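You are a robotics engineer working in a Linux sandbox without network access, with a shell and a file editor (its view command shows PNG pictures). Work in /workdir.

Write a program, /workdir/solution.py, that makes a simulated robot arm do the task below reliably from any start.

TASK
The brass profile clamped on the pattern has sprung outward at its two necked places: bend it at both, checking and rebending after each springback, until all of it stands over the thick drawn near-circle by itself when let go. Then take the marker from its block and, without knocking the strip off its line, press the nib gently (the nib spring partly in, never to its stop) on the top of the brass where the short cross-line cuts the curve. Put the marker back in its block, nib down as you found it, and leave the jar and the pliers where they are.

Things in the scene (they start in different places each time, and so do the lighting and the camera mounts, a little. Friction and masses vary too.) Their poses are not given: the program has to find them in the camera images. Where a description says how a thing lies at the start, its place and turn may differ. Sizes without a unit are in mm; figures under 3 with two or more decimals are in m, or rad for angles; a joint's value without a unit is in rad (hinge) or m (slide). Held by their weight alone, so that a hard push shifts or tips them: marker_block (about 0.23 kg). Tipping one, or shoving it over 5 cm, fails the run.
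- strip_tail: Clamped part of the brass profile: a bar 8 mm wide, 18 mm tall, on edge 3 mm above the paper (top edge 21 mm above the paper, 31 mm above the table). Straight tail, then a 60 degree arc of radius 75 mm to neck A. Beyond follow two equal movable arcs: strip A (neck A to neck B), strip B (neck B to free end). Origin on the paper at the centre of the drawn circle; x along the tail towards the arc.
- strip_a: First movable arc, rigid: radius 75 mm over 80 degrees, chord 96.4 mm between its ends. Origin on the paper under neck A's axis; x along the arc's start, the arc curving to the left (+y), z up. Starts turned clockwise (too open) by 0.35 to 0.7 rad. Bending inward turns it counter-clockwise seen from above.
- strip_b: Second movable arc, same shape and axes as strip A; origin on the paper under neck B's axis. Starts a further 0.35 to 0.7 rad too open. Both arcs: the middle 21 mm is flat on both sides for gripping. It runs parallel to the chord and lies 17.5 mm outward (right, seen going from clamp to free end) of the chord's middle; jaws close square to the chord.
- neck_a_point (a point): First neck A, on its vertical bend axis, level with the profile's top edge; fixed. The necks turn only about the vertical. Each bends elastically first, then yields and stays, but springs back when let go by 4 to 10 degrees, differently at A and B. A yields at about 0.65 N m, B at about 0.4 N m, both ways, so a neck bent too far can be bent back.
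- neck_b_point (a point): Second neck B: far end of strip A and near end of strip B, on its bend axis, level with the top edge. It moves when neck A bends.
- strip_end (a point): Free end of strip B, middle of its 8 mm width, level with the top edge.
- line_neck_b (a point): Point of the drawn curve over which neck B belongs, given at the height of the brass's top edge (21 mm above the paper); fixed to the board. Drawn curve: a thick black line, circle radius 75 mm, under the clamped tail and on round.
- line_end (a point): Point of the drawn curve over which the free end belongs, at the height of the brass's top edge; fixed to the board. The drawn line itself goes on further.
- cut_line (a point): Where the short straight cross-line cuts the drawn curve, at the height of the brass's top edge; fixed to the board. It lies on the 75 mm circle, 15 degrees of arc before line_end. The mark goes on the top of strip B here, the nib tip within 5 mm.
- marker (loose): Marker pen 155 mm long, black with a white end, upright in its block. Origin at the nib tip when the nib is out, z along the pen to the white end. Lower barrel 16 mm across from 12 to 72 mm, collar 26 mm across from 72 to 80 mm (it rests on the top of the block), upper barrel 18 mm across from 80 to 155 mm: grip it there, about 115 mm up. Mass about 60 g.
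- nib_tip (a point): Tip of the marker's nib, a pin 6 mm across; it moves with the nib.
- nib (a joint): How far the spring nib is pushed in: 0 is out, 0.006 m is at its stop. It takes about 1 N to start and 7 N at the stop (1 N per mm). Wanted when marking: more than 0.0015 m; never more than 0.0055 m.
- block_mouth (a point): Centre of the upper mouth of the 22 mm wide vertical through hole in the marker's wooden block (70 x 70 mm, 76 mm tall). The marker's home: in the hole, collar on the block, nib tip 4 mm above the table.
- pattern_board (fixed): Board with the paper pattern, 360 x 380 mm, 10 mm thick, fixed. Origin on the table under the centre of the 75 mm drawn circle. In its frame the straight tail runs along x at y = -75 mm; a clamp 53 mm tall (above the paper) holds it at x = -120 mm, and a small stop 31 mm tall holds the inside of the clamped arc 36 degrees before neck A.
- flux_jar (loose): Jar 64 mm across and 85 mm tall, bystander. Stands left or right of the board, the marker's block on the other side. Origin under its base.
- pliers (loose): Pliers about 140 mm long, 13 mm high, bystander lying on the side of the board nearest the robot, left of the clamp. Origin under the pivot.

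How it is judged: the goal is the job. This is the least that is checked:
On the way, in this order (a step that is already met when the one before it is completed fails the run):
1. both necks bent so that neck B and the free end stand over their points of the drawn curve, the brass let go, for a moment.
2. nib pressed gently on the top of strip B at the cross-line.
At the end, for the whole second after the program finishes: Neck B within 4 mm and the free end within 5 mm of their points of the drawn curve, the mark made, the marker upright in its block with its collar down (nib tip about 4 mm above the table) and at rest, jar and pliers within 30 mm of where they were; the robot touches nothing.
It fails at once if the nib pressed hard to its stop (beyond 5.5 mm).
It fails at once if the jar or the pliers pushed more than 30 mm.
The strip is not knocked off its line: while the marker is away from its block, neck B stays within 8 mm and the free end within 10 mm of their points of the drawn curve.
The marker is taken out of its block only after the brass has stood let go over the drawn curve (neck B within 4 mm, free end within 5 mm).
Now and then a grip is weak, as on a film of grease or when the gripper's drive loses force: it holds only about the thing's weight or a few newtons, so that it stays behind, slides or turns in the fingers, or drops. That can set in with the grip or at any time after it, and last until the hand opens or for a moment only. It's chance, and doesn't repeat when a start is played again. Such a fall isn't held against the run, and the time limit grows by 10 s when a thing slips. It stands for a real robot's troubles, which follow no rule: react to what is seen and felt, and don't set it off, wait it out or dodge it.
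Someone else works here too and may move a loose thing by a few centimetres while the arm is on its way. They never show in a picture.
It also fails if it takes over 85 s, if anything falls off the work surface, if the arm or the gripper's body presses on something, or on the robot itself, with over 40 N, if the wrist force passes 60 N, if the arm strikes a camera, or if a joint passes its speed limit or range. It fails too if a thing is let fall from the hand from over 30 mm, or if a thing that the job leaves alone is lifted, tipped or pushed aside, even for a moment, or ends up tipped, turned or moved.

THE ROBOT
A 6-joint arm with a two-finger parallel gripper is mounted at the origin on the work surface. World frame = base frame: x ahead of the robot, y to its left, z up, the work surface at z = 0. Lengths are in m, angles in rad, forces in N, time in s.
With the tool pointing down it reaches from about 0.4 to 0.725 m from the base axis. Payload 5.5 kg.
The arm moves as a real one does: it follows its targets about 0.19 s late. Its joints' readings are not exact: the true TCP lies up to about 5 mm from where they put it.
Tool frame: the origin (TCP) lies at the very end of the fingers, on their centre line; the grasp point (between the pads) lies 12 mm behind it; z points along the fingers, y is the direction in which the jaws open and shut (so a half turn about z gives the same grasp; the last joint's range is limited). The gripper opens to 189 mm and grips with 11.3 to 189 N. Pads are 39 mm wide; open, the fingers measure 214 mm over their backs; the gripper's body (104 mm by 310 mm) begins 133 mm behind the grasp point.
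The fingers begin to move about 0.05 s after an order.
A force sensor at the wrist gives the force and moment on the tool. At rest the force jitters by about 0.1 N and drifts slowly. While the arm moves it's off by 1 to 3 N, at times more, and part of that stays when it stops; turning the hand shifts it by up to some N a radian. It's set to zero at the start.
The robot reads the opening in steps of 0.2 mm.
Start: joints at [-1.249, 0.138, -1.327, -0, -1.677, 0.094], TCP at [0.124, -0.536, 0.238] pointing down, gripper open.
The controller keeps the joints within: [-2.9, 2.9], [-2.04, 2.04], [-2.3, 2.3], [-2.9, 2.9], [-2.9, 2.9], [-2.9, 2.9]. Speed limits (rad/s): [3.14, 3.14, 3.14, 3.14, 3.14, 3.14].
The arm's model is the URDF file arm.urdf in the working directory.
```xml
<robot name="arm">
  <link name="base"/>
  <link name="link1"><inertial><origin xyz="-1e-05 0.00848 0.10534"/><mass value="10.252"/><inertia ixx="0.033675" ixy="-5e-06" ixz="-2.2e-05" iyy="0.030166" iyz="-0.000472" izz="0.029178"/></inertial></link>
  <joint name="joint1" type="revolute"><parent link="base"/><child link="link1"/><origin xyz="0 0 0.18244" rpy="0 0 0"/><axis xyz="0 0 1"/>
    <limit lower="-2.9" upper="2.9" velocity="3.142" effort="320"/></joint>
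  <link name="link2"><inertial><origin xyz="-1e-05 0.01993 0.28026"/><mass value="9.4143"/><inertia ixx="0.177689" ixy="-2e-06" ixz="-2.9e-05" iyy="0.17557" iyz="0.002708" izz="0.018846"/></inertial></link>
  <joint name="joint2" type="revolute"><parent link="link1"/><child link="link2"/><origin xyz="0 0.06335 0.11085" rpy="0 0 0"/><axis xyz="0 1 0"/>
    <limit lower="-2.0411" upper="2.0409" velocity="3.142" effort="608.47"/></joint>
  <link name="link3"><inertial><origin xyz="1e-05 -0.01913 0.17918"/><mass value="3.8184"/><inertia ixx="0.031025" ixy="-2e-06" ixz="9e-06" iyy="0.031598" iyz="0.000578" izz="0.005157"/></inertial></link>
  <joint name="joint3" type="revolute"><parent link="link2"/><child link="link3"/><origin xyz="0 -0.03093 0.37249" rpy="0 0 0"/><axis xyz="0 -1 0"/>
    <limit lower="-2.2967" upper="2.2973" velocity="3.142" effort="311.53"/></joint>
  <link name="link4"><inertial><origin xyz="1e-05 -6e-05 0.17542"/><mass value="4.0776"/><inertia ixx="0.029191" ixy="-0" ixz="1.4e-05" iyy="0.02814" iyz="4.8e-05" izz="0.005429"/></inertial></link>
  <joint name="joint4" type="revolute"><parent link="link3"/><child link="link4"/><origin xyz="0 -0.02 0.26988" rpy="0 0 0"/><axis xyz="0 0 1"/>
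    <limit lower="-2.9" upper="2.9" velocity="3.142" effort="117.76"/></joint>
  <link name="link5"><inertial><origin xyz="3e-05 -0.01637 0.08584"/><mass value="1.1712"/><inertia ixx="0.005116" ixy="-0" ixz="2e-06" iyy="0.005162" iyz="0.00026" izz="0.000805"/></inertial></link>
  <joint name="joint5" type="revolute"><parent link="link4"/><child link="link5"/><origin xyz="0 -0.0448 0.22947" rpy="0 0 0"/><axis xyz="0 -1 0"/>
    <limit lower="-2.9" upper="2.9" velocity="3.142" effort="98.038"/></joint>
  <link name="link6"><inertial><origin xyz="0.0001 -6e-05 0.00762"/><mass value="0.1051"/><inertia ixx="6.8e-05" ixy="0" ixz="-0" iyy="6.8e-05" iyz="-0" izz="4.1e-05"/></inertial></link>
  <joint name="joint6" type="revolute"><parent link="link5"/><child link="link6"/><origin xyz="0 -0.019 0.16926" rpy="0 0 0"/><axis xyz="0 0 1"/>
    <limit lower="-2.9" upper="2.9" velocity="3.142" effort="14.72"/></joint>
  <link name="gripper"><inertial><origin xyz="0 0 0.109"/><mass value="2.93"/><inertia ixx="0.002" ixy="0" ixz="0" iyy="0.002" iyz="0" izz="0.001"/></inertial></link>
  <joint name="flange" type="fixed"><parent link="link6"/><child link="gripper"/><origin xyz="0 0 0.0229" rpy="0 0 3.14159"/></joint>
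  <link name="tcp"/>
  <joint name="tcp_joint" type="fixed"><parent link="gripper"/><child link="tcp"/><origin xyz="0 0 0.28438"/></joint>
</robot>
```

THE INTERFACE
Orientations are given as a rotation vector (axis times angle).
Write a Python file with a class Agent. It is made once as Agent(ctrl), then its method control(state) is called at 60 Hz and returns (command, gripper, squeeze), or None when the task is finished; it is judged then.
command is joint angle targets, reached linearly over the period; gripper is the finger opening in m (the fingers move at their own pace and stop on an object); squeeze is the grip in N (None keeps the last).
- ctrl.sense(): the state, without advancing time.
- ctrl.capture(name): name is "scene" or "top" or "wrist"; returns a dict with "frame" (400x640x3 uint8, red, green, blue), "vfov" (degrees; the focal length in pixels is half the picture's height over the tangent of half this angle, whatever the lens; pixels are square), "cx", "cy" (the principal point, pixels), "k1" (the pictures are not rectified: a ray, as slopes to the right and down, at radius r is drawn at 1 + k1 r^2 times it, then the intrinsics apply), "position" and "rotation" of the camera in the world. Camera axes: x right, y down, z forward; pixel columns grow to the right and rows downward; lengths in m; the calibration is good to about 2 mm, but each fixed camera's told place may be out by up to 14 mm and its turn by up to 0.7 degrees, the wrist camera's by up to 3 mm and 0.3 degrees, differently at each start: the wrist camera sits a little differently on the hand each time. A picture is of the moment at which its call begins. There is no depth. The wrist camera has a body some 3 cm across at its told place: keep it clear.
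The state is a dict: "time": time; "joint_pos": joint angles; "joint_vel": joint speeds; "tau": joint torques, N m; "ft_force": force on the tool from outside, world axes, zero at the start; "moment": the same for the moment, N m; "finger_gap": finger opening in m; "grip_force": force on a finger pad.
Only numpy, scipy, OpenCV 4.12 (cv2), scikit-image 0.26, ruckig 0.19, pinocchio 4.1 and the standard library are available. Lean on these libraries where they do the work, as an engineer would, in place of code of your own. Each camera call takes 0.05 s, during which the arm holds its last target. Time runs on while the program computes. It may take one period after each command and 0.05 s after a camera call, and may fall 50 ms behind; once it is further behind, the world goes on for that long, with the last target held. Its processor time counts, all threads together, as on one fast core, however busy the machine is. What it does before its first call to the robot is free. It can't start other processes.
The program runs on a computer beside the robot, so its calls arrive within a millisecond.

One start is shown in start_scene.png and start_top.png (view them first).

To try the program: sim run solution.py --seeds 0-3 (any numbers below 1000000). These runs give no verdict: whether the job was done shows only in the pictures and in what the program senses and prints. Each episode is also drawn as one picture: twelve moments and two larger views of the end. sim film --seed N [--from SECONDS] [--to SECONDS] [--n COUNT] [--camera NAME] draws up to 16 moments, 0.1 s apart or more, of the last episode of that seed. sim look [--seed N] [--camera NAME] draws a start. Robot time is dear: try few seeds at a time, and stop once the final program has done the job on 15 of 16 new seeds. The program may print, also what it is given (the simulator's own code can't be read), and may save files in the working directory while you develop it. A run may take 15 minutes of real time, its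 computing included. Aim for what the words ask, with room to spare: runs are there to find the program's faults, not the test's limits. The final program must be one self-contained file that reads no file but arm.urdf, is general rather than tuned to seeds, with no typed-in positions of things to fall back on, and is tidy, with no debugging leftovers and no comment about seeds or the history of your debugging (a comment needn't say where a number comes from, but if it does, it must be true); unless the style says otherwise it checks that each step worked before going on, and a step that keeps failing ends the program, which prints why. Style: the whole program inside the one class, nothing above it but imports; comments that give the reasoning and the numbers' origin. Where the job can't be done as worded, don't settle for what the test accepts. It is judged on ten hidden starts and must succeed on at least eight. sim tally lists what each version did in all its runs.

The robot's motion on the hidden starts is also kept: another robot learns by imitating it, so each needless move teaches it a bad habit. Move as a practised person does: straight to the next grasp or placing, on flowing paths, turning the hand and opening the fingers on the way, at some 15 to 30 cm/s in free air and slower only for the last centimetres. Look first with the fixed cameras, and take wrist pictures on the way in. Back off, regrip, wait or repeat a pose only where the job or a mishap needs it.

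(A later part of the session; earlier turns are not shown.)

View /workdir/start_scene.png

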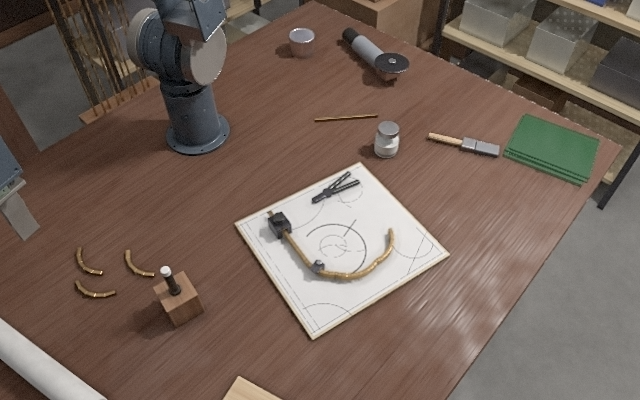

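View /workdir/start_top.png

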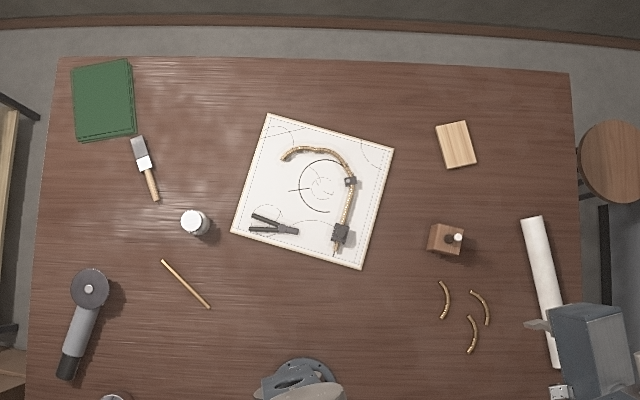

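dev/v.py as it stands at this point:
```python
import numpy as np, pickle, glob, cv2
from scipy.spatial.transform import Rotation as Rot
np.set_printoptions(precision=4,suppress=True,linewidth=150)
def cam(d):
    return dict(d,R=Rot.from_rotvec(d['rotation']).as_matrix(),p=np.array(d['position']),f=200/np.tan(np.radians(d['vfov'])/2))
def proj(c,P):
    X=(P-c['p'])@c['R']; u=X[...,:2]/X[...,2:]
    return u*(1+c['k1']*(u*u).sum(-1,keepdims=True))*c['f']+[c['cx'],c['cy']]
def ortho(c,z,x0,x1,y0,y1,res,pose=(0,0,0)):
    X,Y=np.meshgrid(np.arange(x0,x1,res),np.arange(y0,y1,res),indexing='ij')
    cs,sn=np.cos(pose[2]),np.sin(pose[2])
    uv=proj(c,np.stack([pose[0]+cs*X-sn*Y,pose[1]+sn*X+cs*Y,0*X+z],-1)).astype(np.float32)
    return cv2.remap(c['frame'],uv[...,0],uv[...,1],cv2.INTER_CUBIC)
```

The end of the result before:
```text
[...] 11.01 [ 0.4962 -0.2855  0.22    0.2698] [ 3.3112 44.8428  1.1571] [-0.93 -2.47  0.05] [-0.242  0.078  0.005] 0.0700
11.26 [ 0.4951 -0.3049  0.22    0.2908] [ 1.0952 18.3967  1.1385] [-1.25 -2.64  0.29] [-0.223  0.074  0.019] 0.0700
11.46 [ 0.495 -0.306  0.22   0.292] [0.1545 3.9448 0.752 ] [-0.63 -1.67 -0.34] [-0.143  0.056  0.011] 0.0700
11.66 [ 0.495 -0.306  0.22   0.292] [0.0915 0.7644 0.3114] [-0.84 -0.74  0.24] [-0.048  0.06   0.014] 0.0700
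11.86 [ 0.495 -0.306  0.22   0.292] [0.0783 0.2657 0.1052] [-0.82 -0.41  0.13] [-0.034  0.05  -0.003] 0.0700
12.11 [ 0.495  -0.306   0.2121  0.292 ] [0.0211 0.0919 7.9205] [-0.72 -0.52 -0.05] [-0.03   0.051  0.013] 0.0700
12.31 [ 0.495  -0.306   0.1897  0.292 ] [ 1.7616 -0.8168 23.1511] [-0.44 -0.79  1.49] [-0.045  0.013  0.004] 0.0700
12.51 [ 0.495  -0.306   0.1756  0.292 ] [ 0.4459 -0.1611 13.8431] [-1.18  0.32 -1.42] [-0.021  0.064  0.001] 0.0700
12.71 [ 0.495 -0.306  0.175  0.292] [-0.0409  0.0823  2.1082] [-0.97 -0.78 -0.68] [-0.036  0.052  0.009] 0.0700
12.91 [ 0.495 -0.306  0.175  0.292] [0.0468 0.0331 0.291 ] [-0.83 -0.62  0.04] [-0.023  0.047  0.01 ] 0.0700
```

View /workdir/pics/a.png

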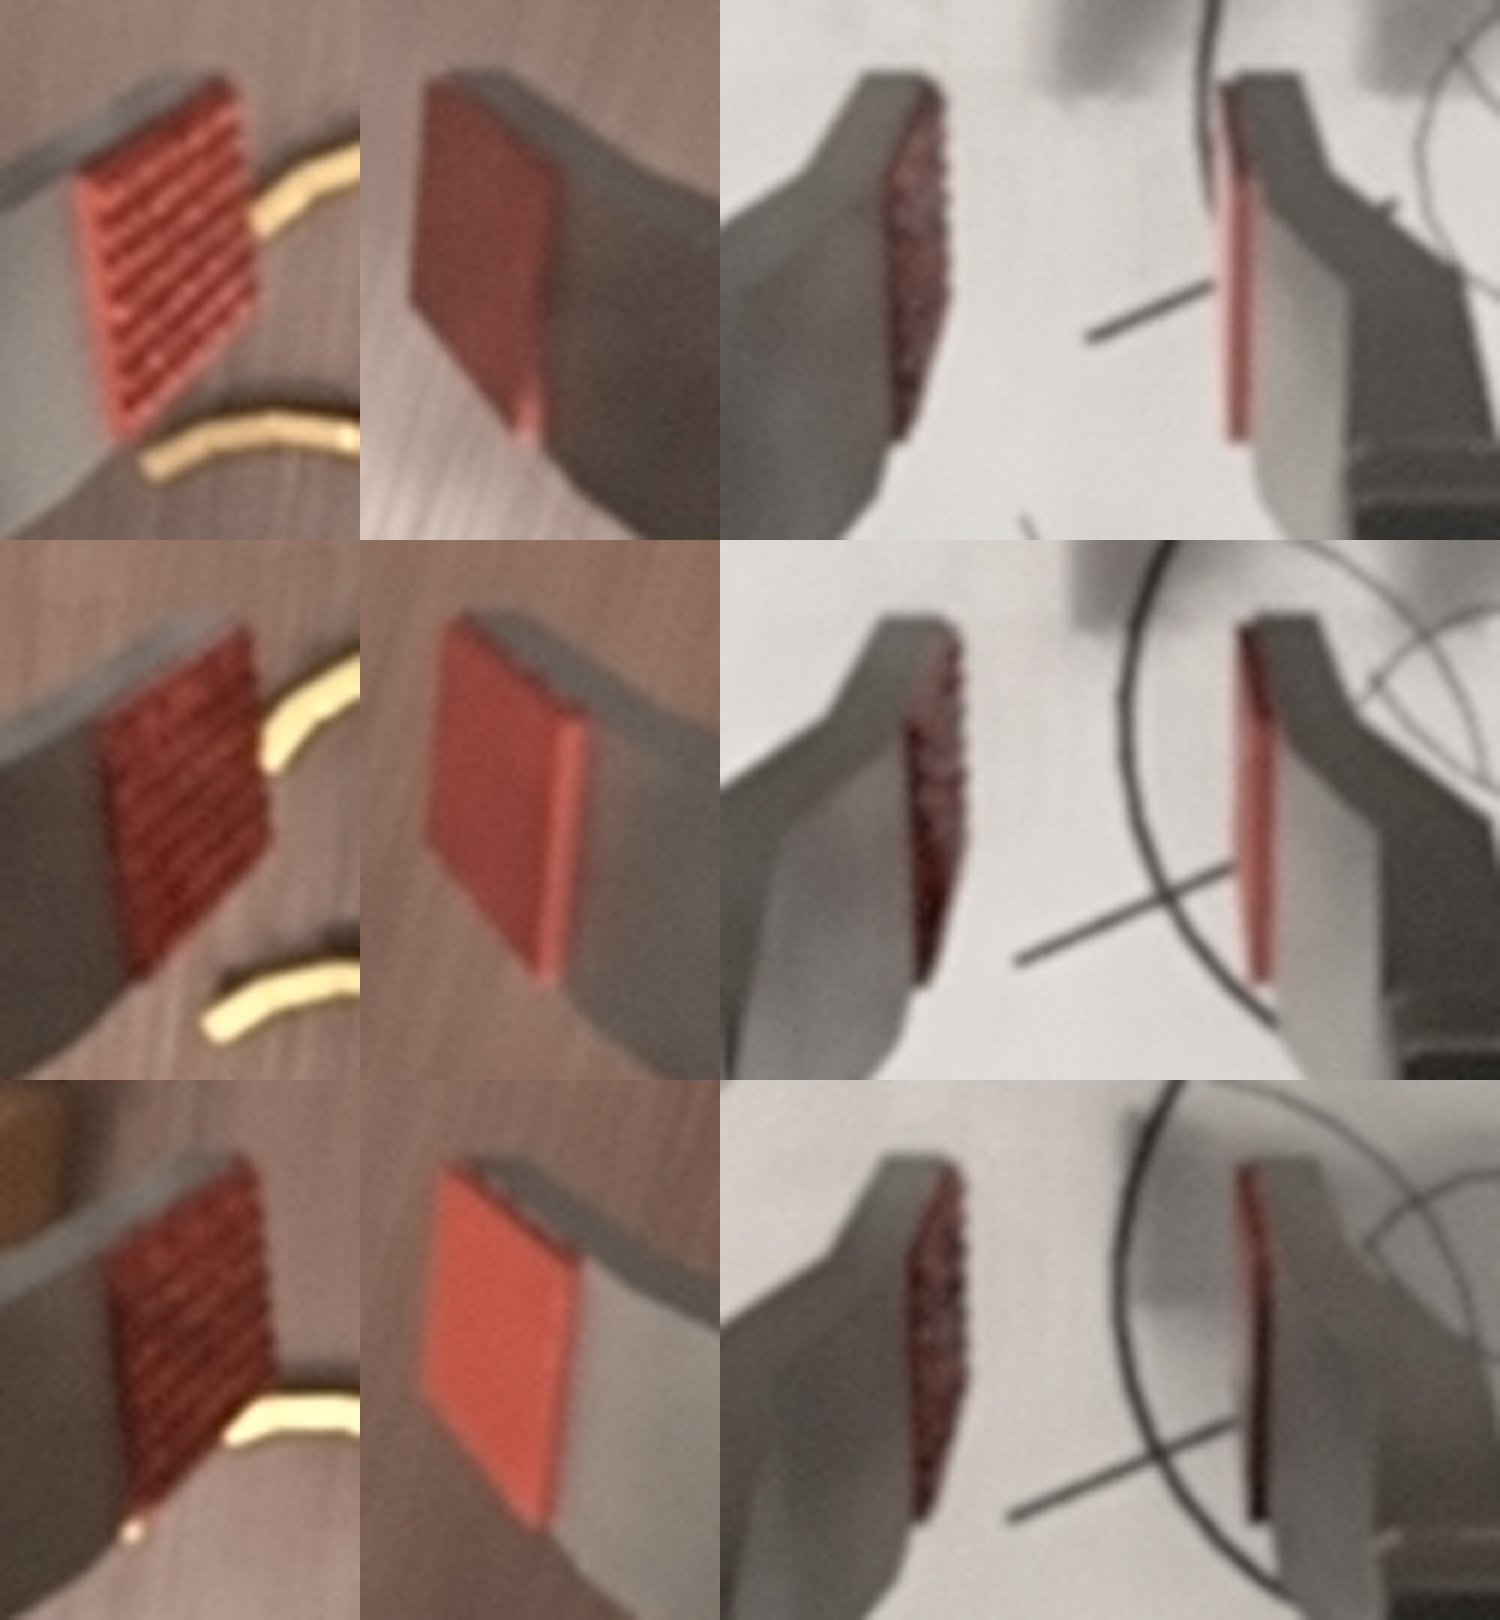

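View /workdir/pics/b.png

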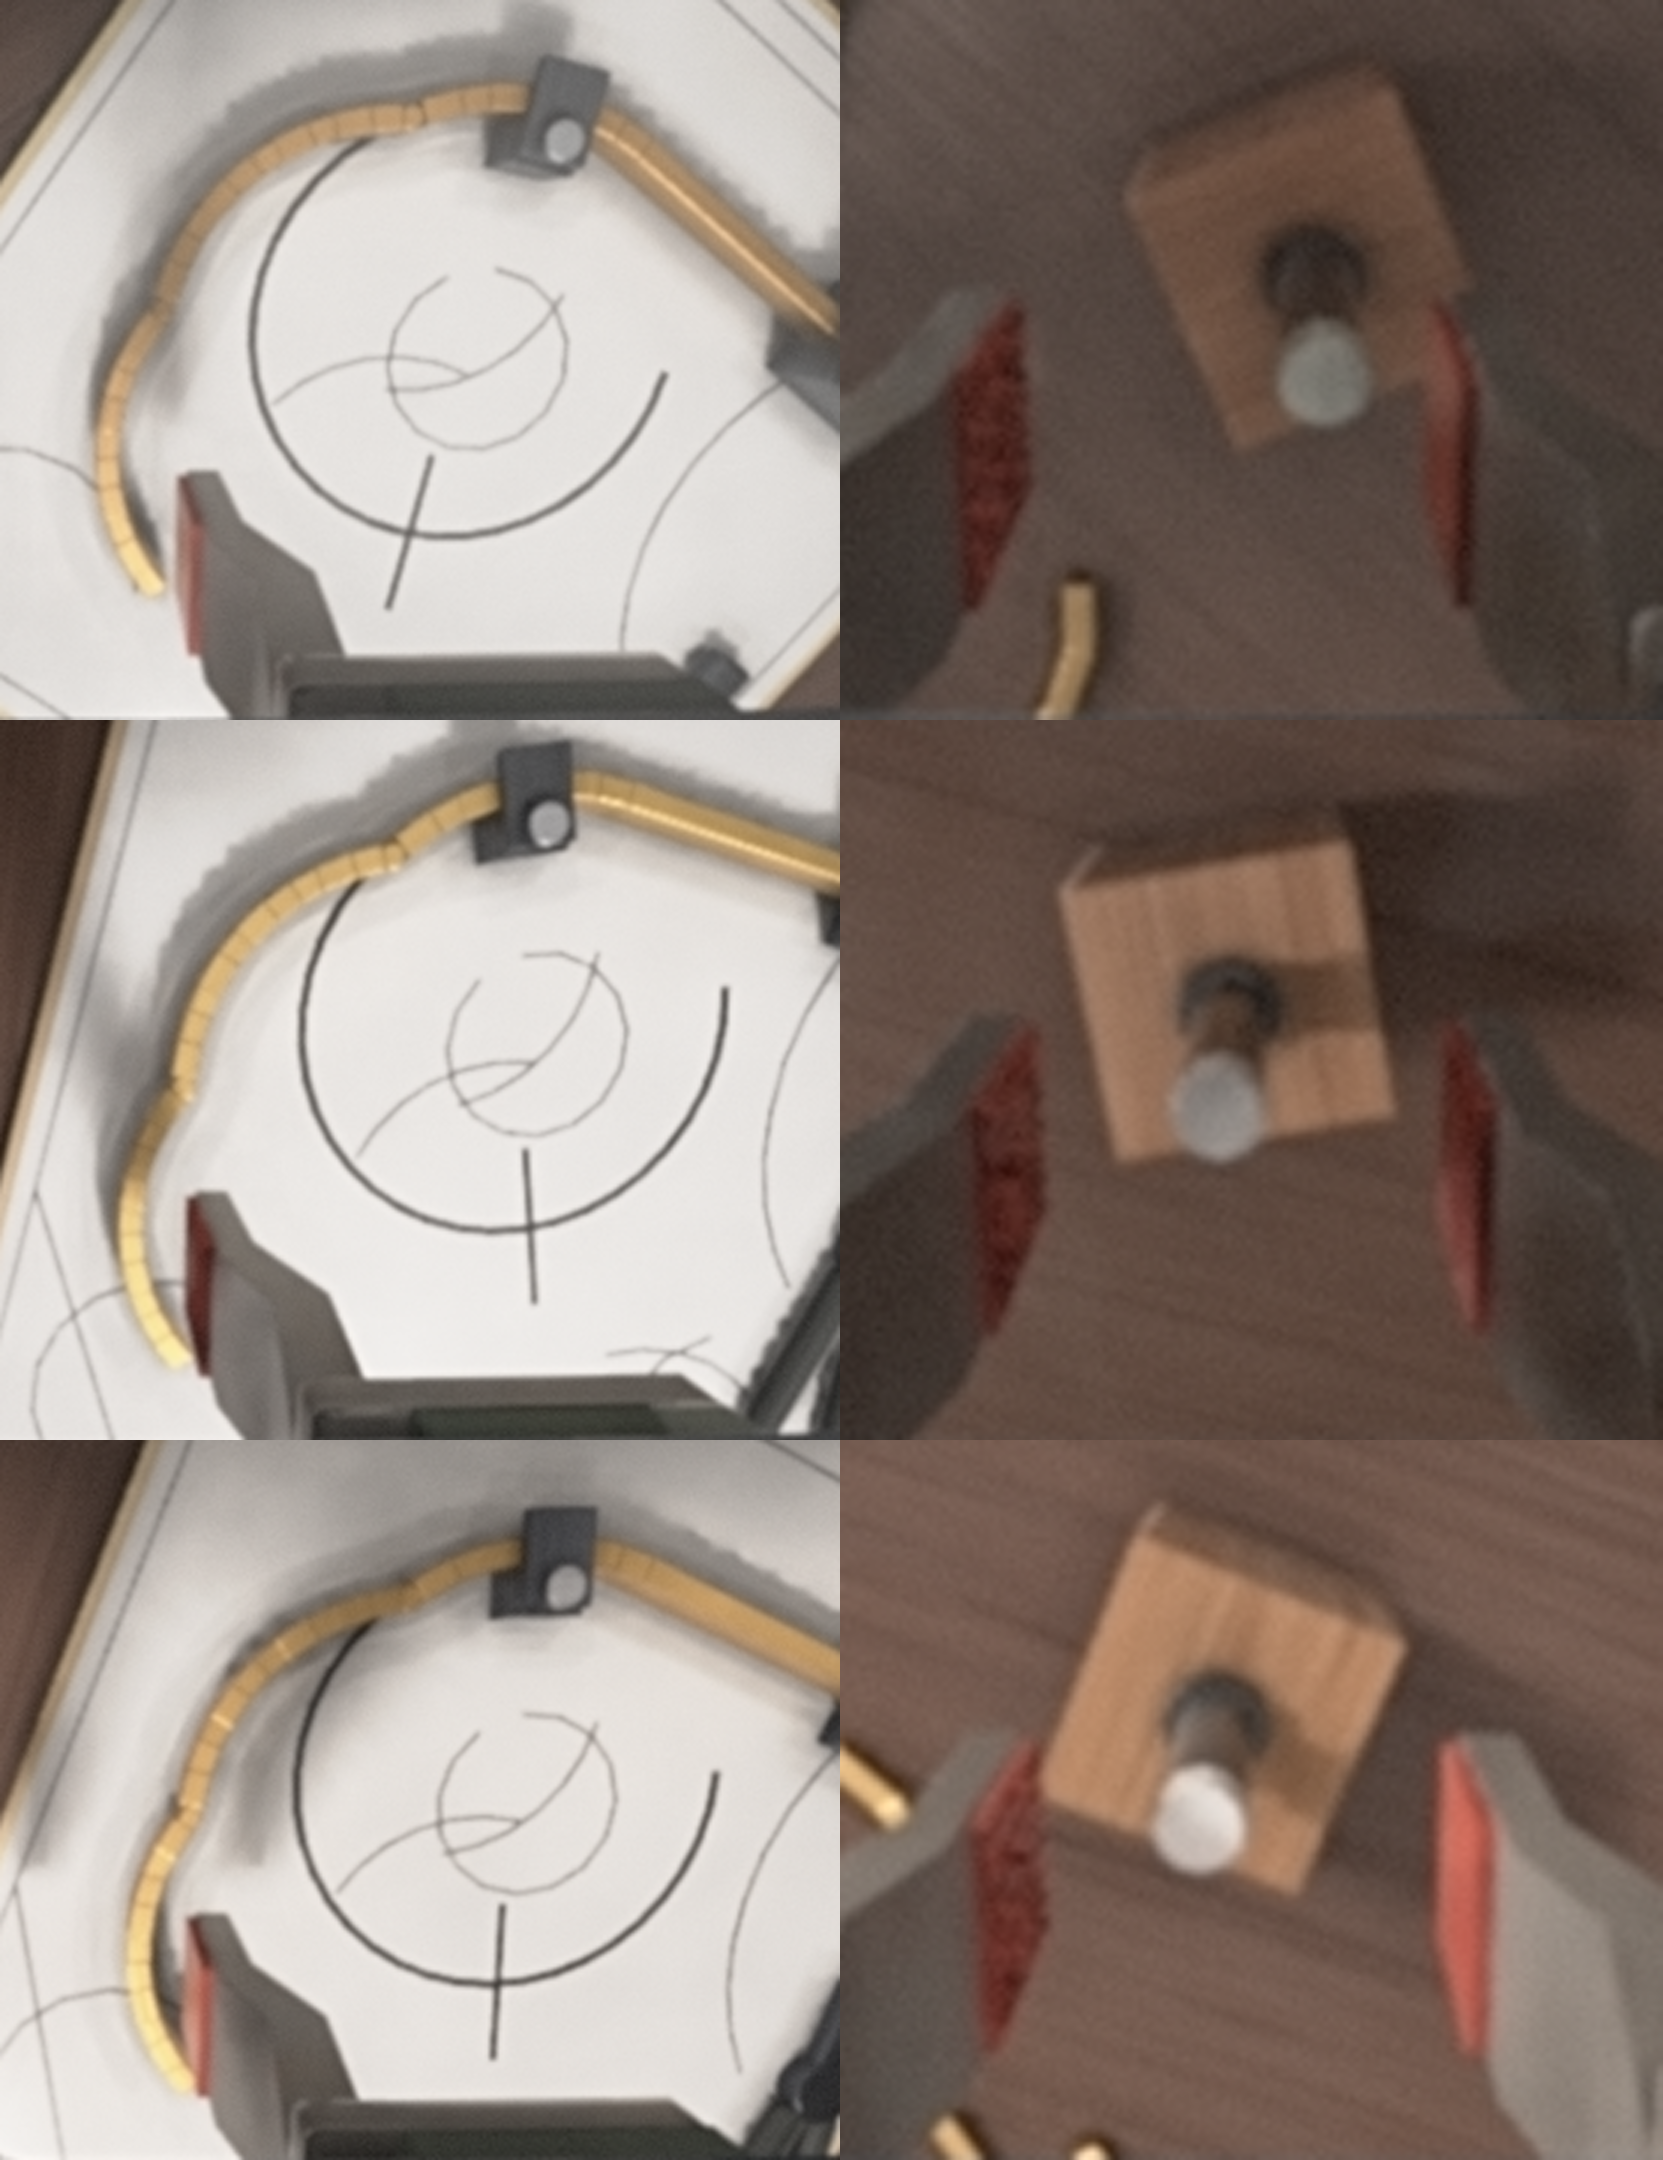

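```bash
cd /workdir; cat > dev/t4.py <<'E'
from v import *
from scipy.optimize import least_squares
from scipy.spatial import ConvexHull
import itertools
def samp(img,uv,n,t):
    p=(uv[:,None]+t[None,:,None]*n[:,None]).astype(np.float32)
    return cv2.remap(img,p[...,0],p[...,1],cv2.INTER_LINEAR)
def toolcam(p,x):
    c=cam(p); C=np.eye(4); C[:3,:3]=c['R']; C[:3,3]=c['p']; X=np.linalg.inv(p['T'])@C
    c['p']=X[:3,3]+x[:3]*1e-3; c['R']=Rot.from_rotvec([0,0,x[3]*1e-2]).as_matrix()@X[:3,:3]; return c
def corners(gap,s,dm):
    w,L,t=dm*1e-3
    return np.array([[x,s*(gap/2+y),z] for x in(-w,w) for y in (0,t) for z in(0,-L)])
Ds=[pickle.load(open(fn,'rb')) for fn in sorted(glob.glob('dev/s1_*'))]
out=[]
for D in Ds:
  row=[]
  for tag in ('0','fin','mk2'):
    p=[q for q in D['pics'] if q['name']=='wrist' and q['tag']==tag][0]
    f=p['frame'].astype(np.float32); red=(f[...,0]-2*f[...,1]+f[...,2])
    redn=red/(f.sum(2)+30)
    c=toolcam(p,np.zeros(4)); g=p['st']['finger_gap']
    for s in(-1,1):
        uv=proj(c,corners(g,s,np.array([19.5,39,3]))); h=uv[ConvexHull(uv).vertices]
        o=(uv.mean(0)-[25,42]).astype(int)
        im=cv2.resize(np.clip(redn[o[1]:o[1]+84,o[0]:o[0]+50]*700,0,255).astype(np.uint8),None,fx=6,fy=6,interpolation=cv2.INTER_LINEAR)
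        im=cv2.cvtColor(im,cv2.COLOR_GRAY2BGR); cv2.polylines(im,[((h-o+.5)*6).astype(np.int32)],True,(0,255,0)); row.append(im)
  out.append(np.hstack(row))
cv2.imwrite('pics/a.png',np.vstack(out))
E
python dev/t4.py
cat > dev/t5.py <<'E'
from v import *
D=pickle.load(open('dev/s1_0.509.pkl','rb'))
L=D['log']; t=np.array([l['time'] for l in L]); q=np.array([l['q'] for l in L]); y=np.array([l['joint_pos'] for l in L])
for j in range(6):
    e=[(np.std(np.interp(t-d,t+1/60,q[:,j])-y[:,j]),d) for d in np.arange(.1,.3,.002)]
    print(j,min(e),np.ptp(q[:,j]))
for l in L[110:150]: print('%.3f'%l['time'],l['joint_vel'],l['ft_force'].round(1))
E
python dev/t5.py
```

View /workdir/pics/a.png

```text
0 (np.float64(0.0032496650268597155), np.float64(0.18800000000000008)) 1.5185396937927782
1 (np.float64(0.0030696278552850282), np.float64(0.2020000000000001)) 0.5982631891915393
2 (np.float64(0.004499846836442429), np.float64(0.2020000000000001)) 0.6517204431238319
3 (np.float64(1.6535418031886054e-05), np.float64(0.2160000000000001)) 1.8216669054211812e-16
4 (np.float64(0.002446683870375655), np.float64(0.1920000000000001)) 0.3821035425227908
5 (np.float64(0.006557353088022141), np.float64(0.19000000000000009)) 2.4294052342142796
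2.042 [ 0.9746  0.0052  0.0032 -0.0009  0.0371  1.0235] [ 1.9 -0.6  0.9]
2.058 [ 0.9749  0.0347 -0.0012  0.0013  0.0419  1.0221] [ 1.3 -0.8  3. ]
2.075 [ 0.9698  0.0617 -0.     -0.0038  0.0426  1.0187] [ 0.4 -0.1  1.6]
2.092 [ 0.9677  0.0875 -0.0011  0.0003  0.0454  1.0153] [ 0.6 -0.2  2.3]
2.108 [ 0.9608  0.1147  0.0011 -0.0018  0.0438  1.0108] [0.6 0.  2.3]
2.125 [0.9563 0.1427 0.0143 0.0021 0.0414 1.0055] [-1.2  0.2 -0.4]
2.142 [ 0.9506  0.1634  0.0478 -0.0006  0.0411  0.9991] [-1.2  0.9 -1.3]
2.208 [ 0.8825  0.2248  0.1525 -0.0005  0.0601  0.9271] [ 0.9  3.  -0.6]
2.225 [ 0.8184  0.2168  0.1528 -0.      0.059   0.8553] [ 3.   3.9 -0. ]
2.242 [ 0.7461  0.2033  0.1463 -0.002   0.0549  0.7737] [ 4.2  3.7 -0.3]
2.258 [ 0.7159  0.2074  0.1574 -0.0102  0.0384  0.7363] [ 1.   0.7 -0.2]
2.275 [0.77   0.2532 0.2061 0.0036 0.0289 0.8066] [-4.9 -6.3  0.5]
2.292 [ 0.8237  0.3018  0.2472 -0.002   0.0383  0.8907] [-3.2 -2.2  0.5]
2.308 [0.8584 0.3383 0.2818 0.0006 0.0512 0.9329] [-3.  -1.2  1.4]
2.325 [ 0.8714  0.3672  0.3092 -0.0006  0.062   0.9425] [-1.4 -0.1  0.7]
2.342 [ 0.8737  0.3884  0.3283 -0.001   0.069   0.9341] [-0.3  0.1  0.2]
2.358 [0.8688 0.4048 0.3447 0.0011 0.0708 0.9203] [-0.6  0.  -0.2]
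2.375 [0.8587 0.4206 0.358  0.0008 0.0665 0.9067] [-0.5 -0.4  0.1]
2.392 [ 0.8421  0.429   0.3729 -0.0008  0.0635  0.888 ] [ 0.1 -0.5 -0.6]
2.408 [ 0.8264  0.4424  0.3857 -0.0004  0.061   0.8708] [ 1.4  0.4 -0.2]
2.425 [0.8072 0.4498 0.3958 0.001  0.0556 0.8552] [ 0.7  0.7 -0.8]
2.442 [ 0.789   0.4603  0.4058 -0.0009  0.0526  0.8339] [ 0.6  1.5 -1. ]
2.458 [0.7707 0.4673 0.4158 0.0005 0.0501 0.8149] [ 0.3  0.7 -0.5]
2.475 [ 0.7501  0.4734  0.426  -0.0026  0.046   0.7946] [-0.   1.1 -0.1]
2.492 [ 0.7319  0.4795  0.4344 -0.0006  0.044   0.777 ] [-0.5  0.8 -0.4]
2.508 [0.714  0.4874 0.4452 0.0012 0.0414 0.7602] [-0.3 -0.1 -0.9]
2.525 [0.6958 0.4913 0.4535 0.0013 0.0361 0.7407] [-0.6  0.3 -0.1]
2.542 [ 0.678   0.4981  0.4612 -0.0003  0.0337  0.7246] [-1.   0.4  0.3]
2.558 [0.6612 0.5026 0.4706 0.     0.0314 0.7055] [0.3 0.6 0.5]
2.575 [0.6439 0.5047 0.4776 0.     0.0271 0.686 ] [-0.1  0.5  0.3]
2.592 [0.6277 0.5108 0.4851 0.0022 0.0249 0.6722] [-0.3  0.3  0.1]
2.608 [ 0.6112  0.5143  0.4902 -0.0003  0.0207  0.6545] [ 0.3  0.3 -0.4]
2.625 [ 0.5947  0.5176  0.4989 -0.0025  0.0159  0.6386] [0.8 0.2 0. ]
2.642 [0.5783 0.5214 0.5076 0.0005 0.0136 0.6232] [ 0.4  0.6 -0.3]
2.658 [0.5641 0.5214 0.5105 0.0009 0.0103 0.6079] [ 0.7  0.7 -0. ]
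2.725 [0.4894 0.5031 0.502  0.0006 0.0027 0.5248] [ 3.2  3.5 -1. ]
2.742 [0.4503 0.4682 0.4698 0.0002 0.0011 0.479 ] [ 3.7  4.6 -1.2]
2.758 [ 0.4089  0.4283  0.4314 -0.003  -0.0039  0.4323] [ 4.   4.9 -1.2]
2.775 [ 0.3834  0.4125  0.4175 -0.0052 -0.0049  0.4055] [ 1.1  1.6 -2.3]
2.792 [ 0.3974  0.4479  0.4699 -0.0008  0.0041  0.4329] [-4.5 -3.7 -1.2]
```

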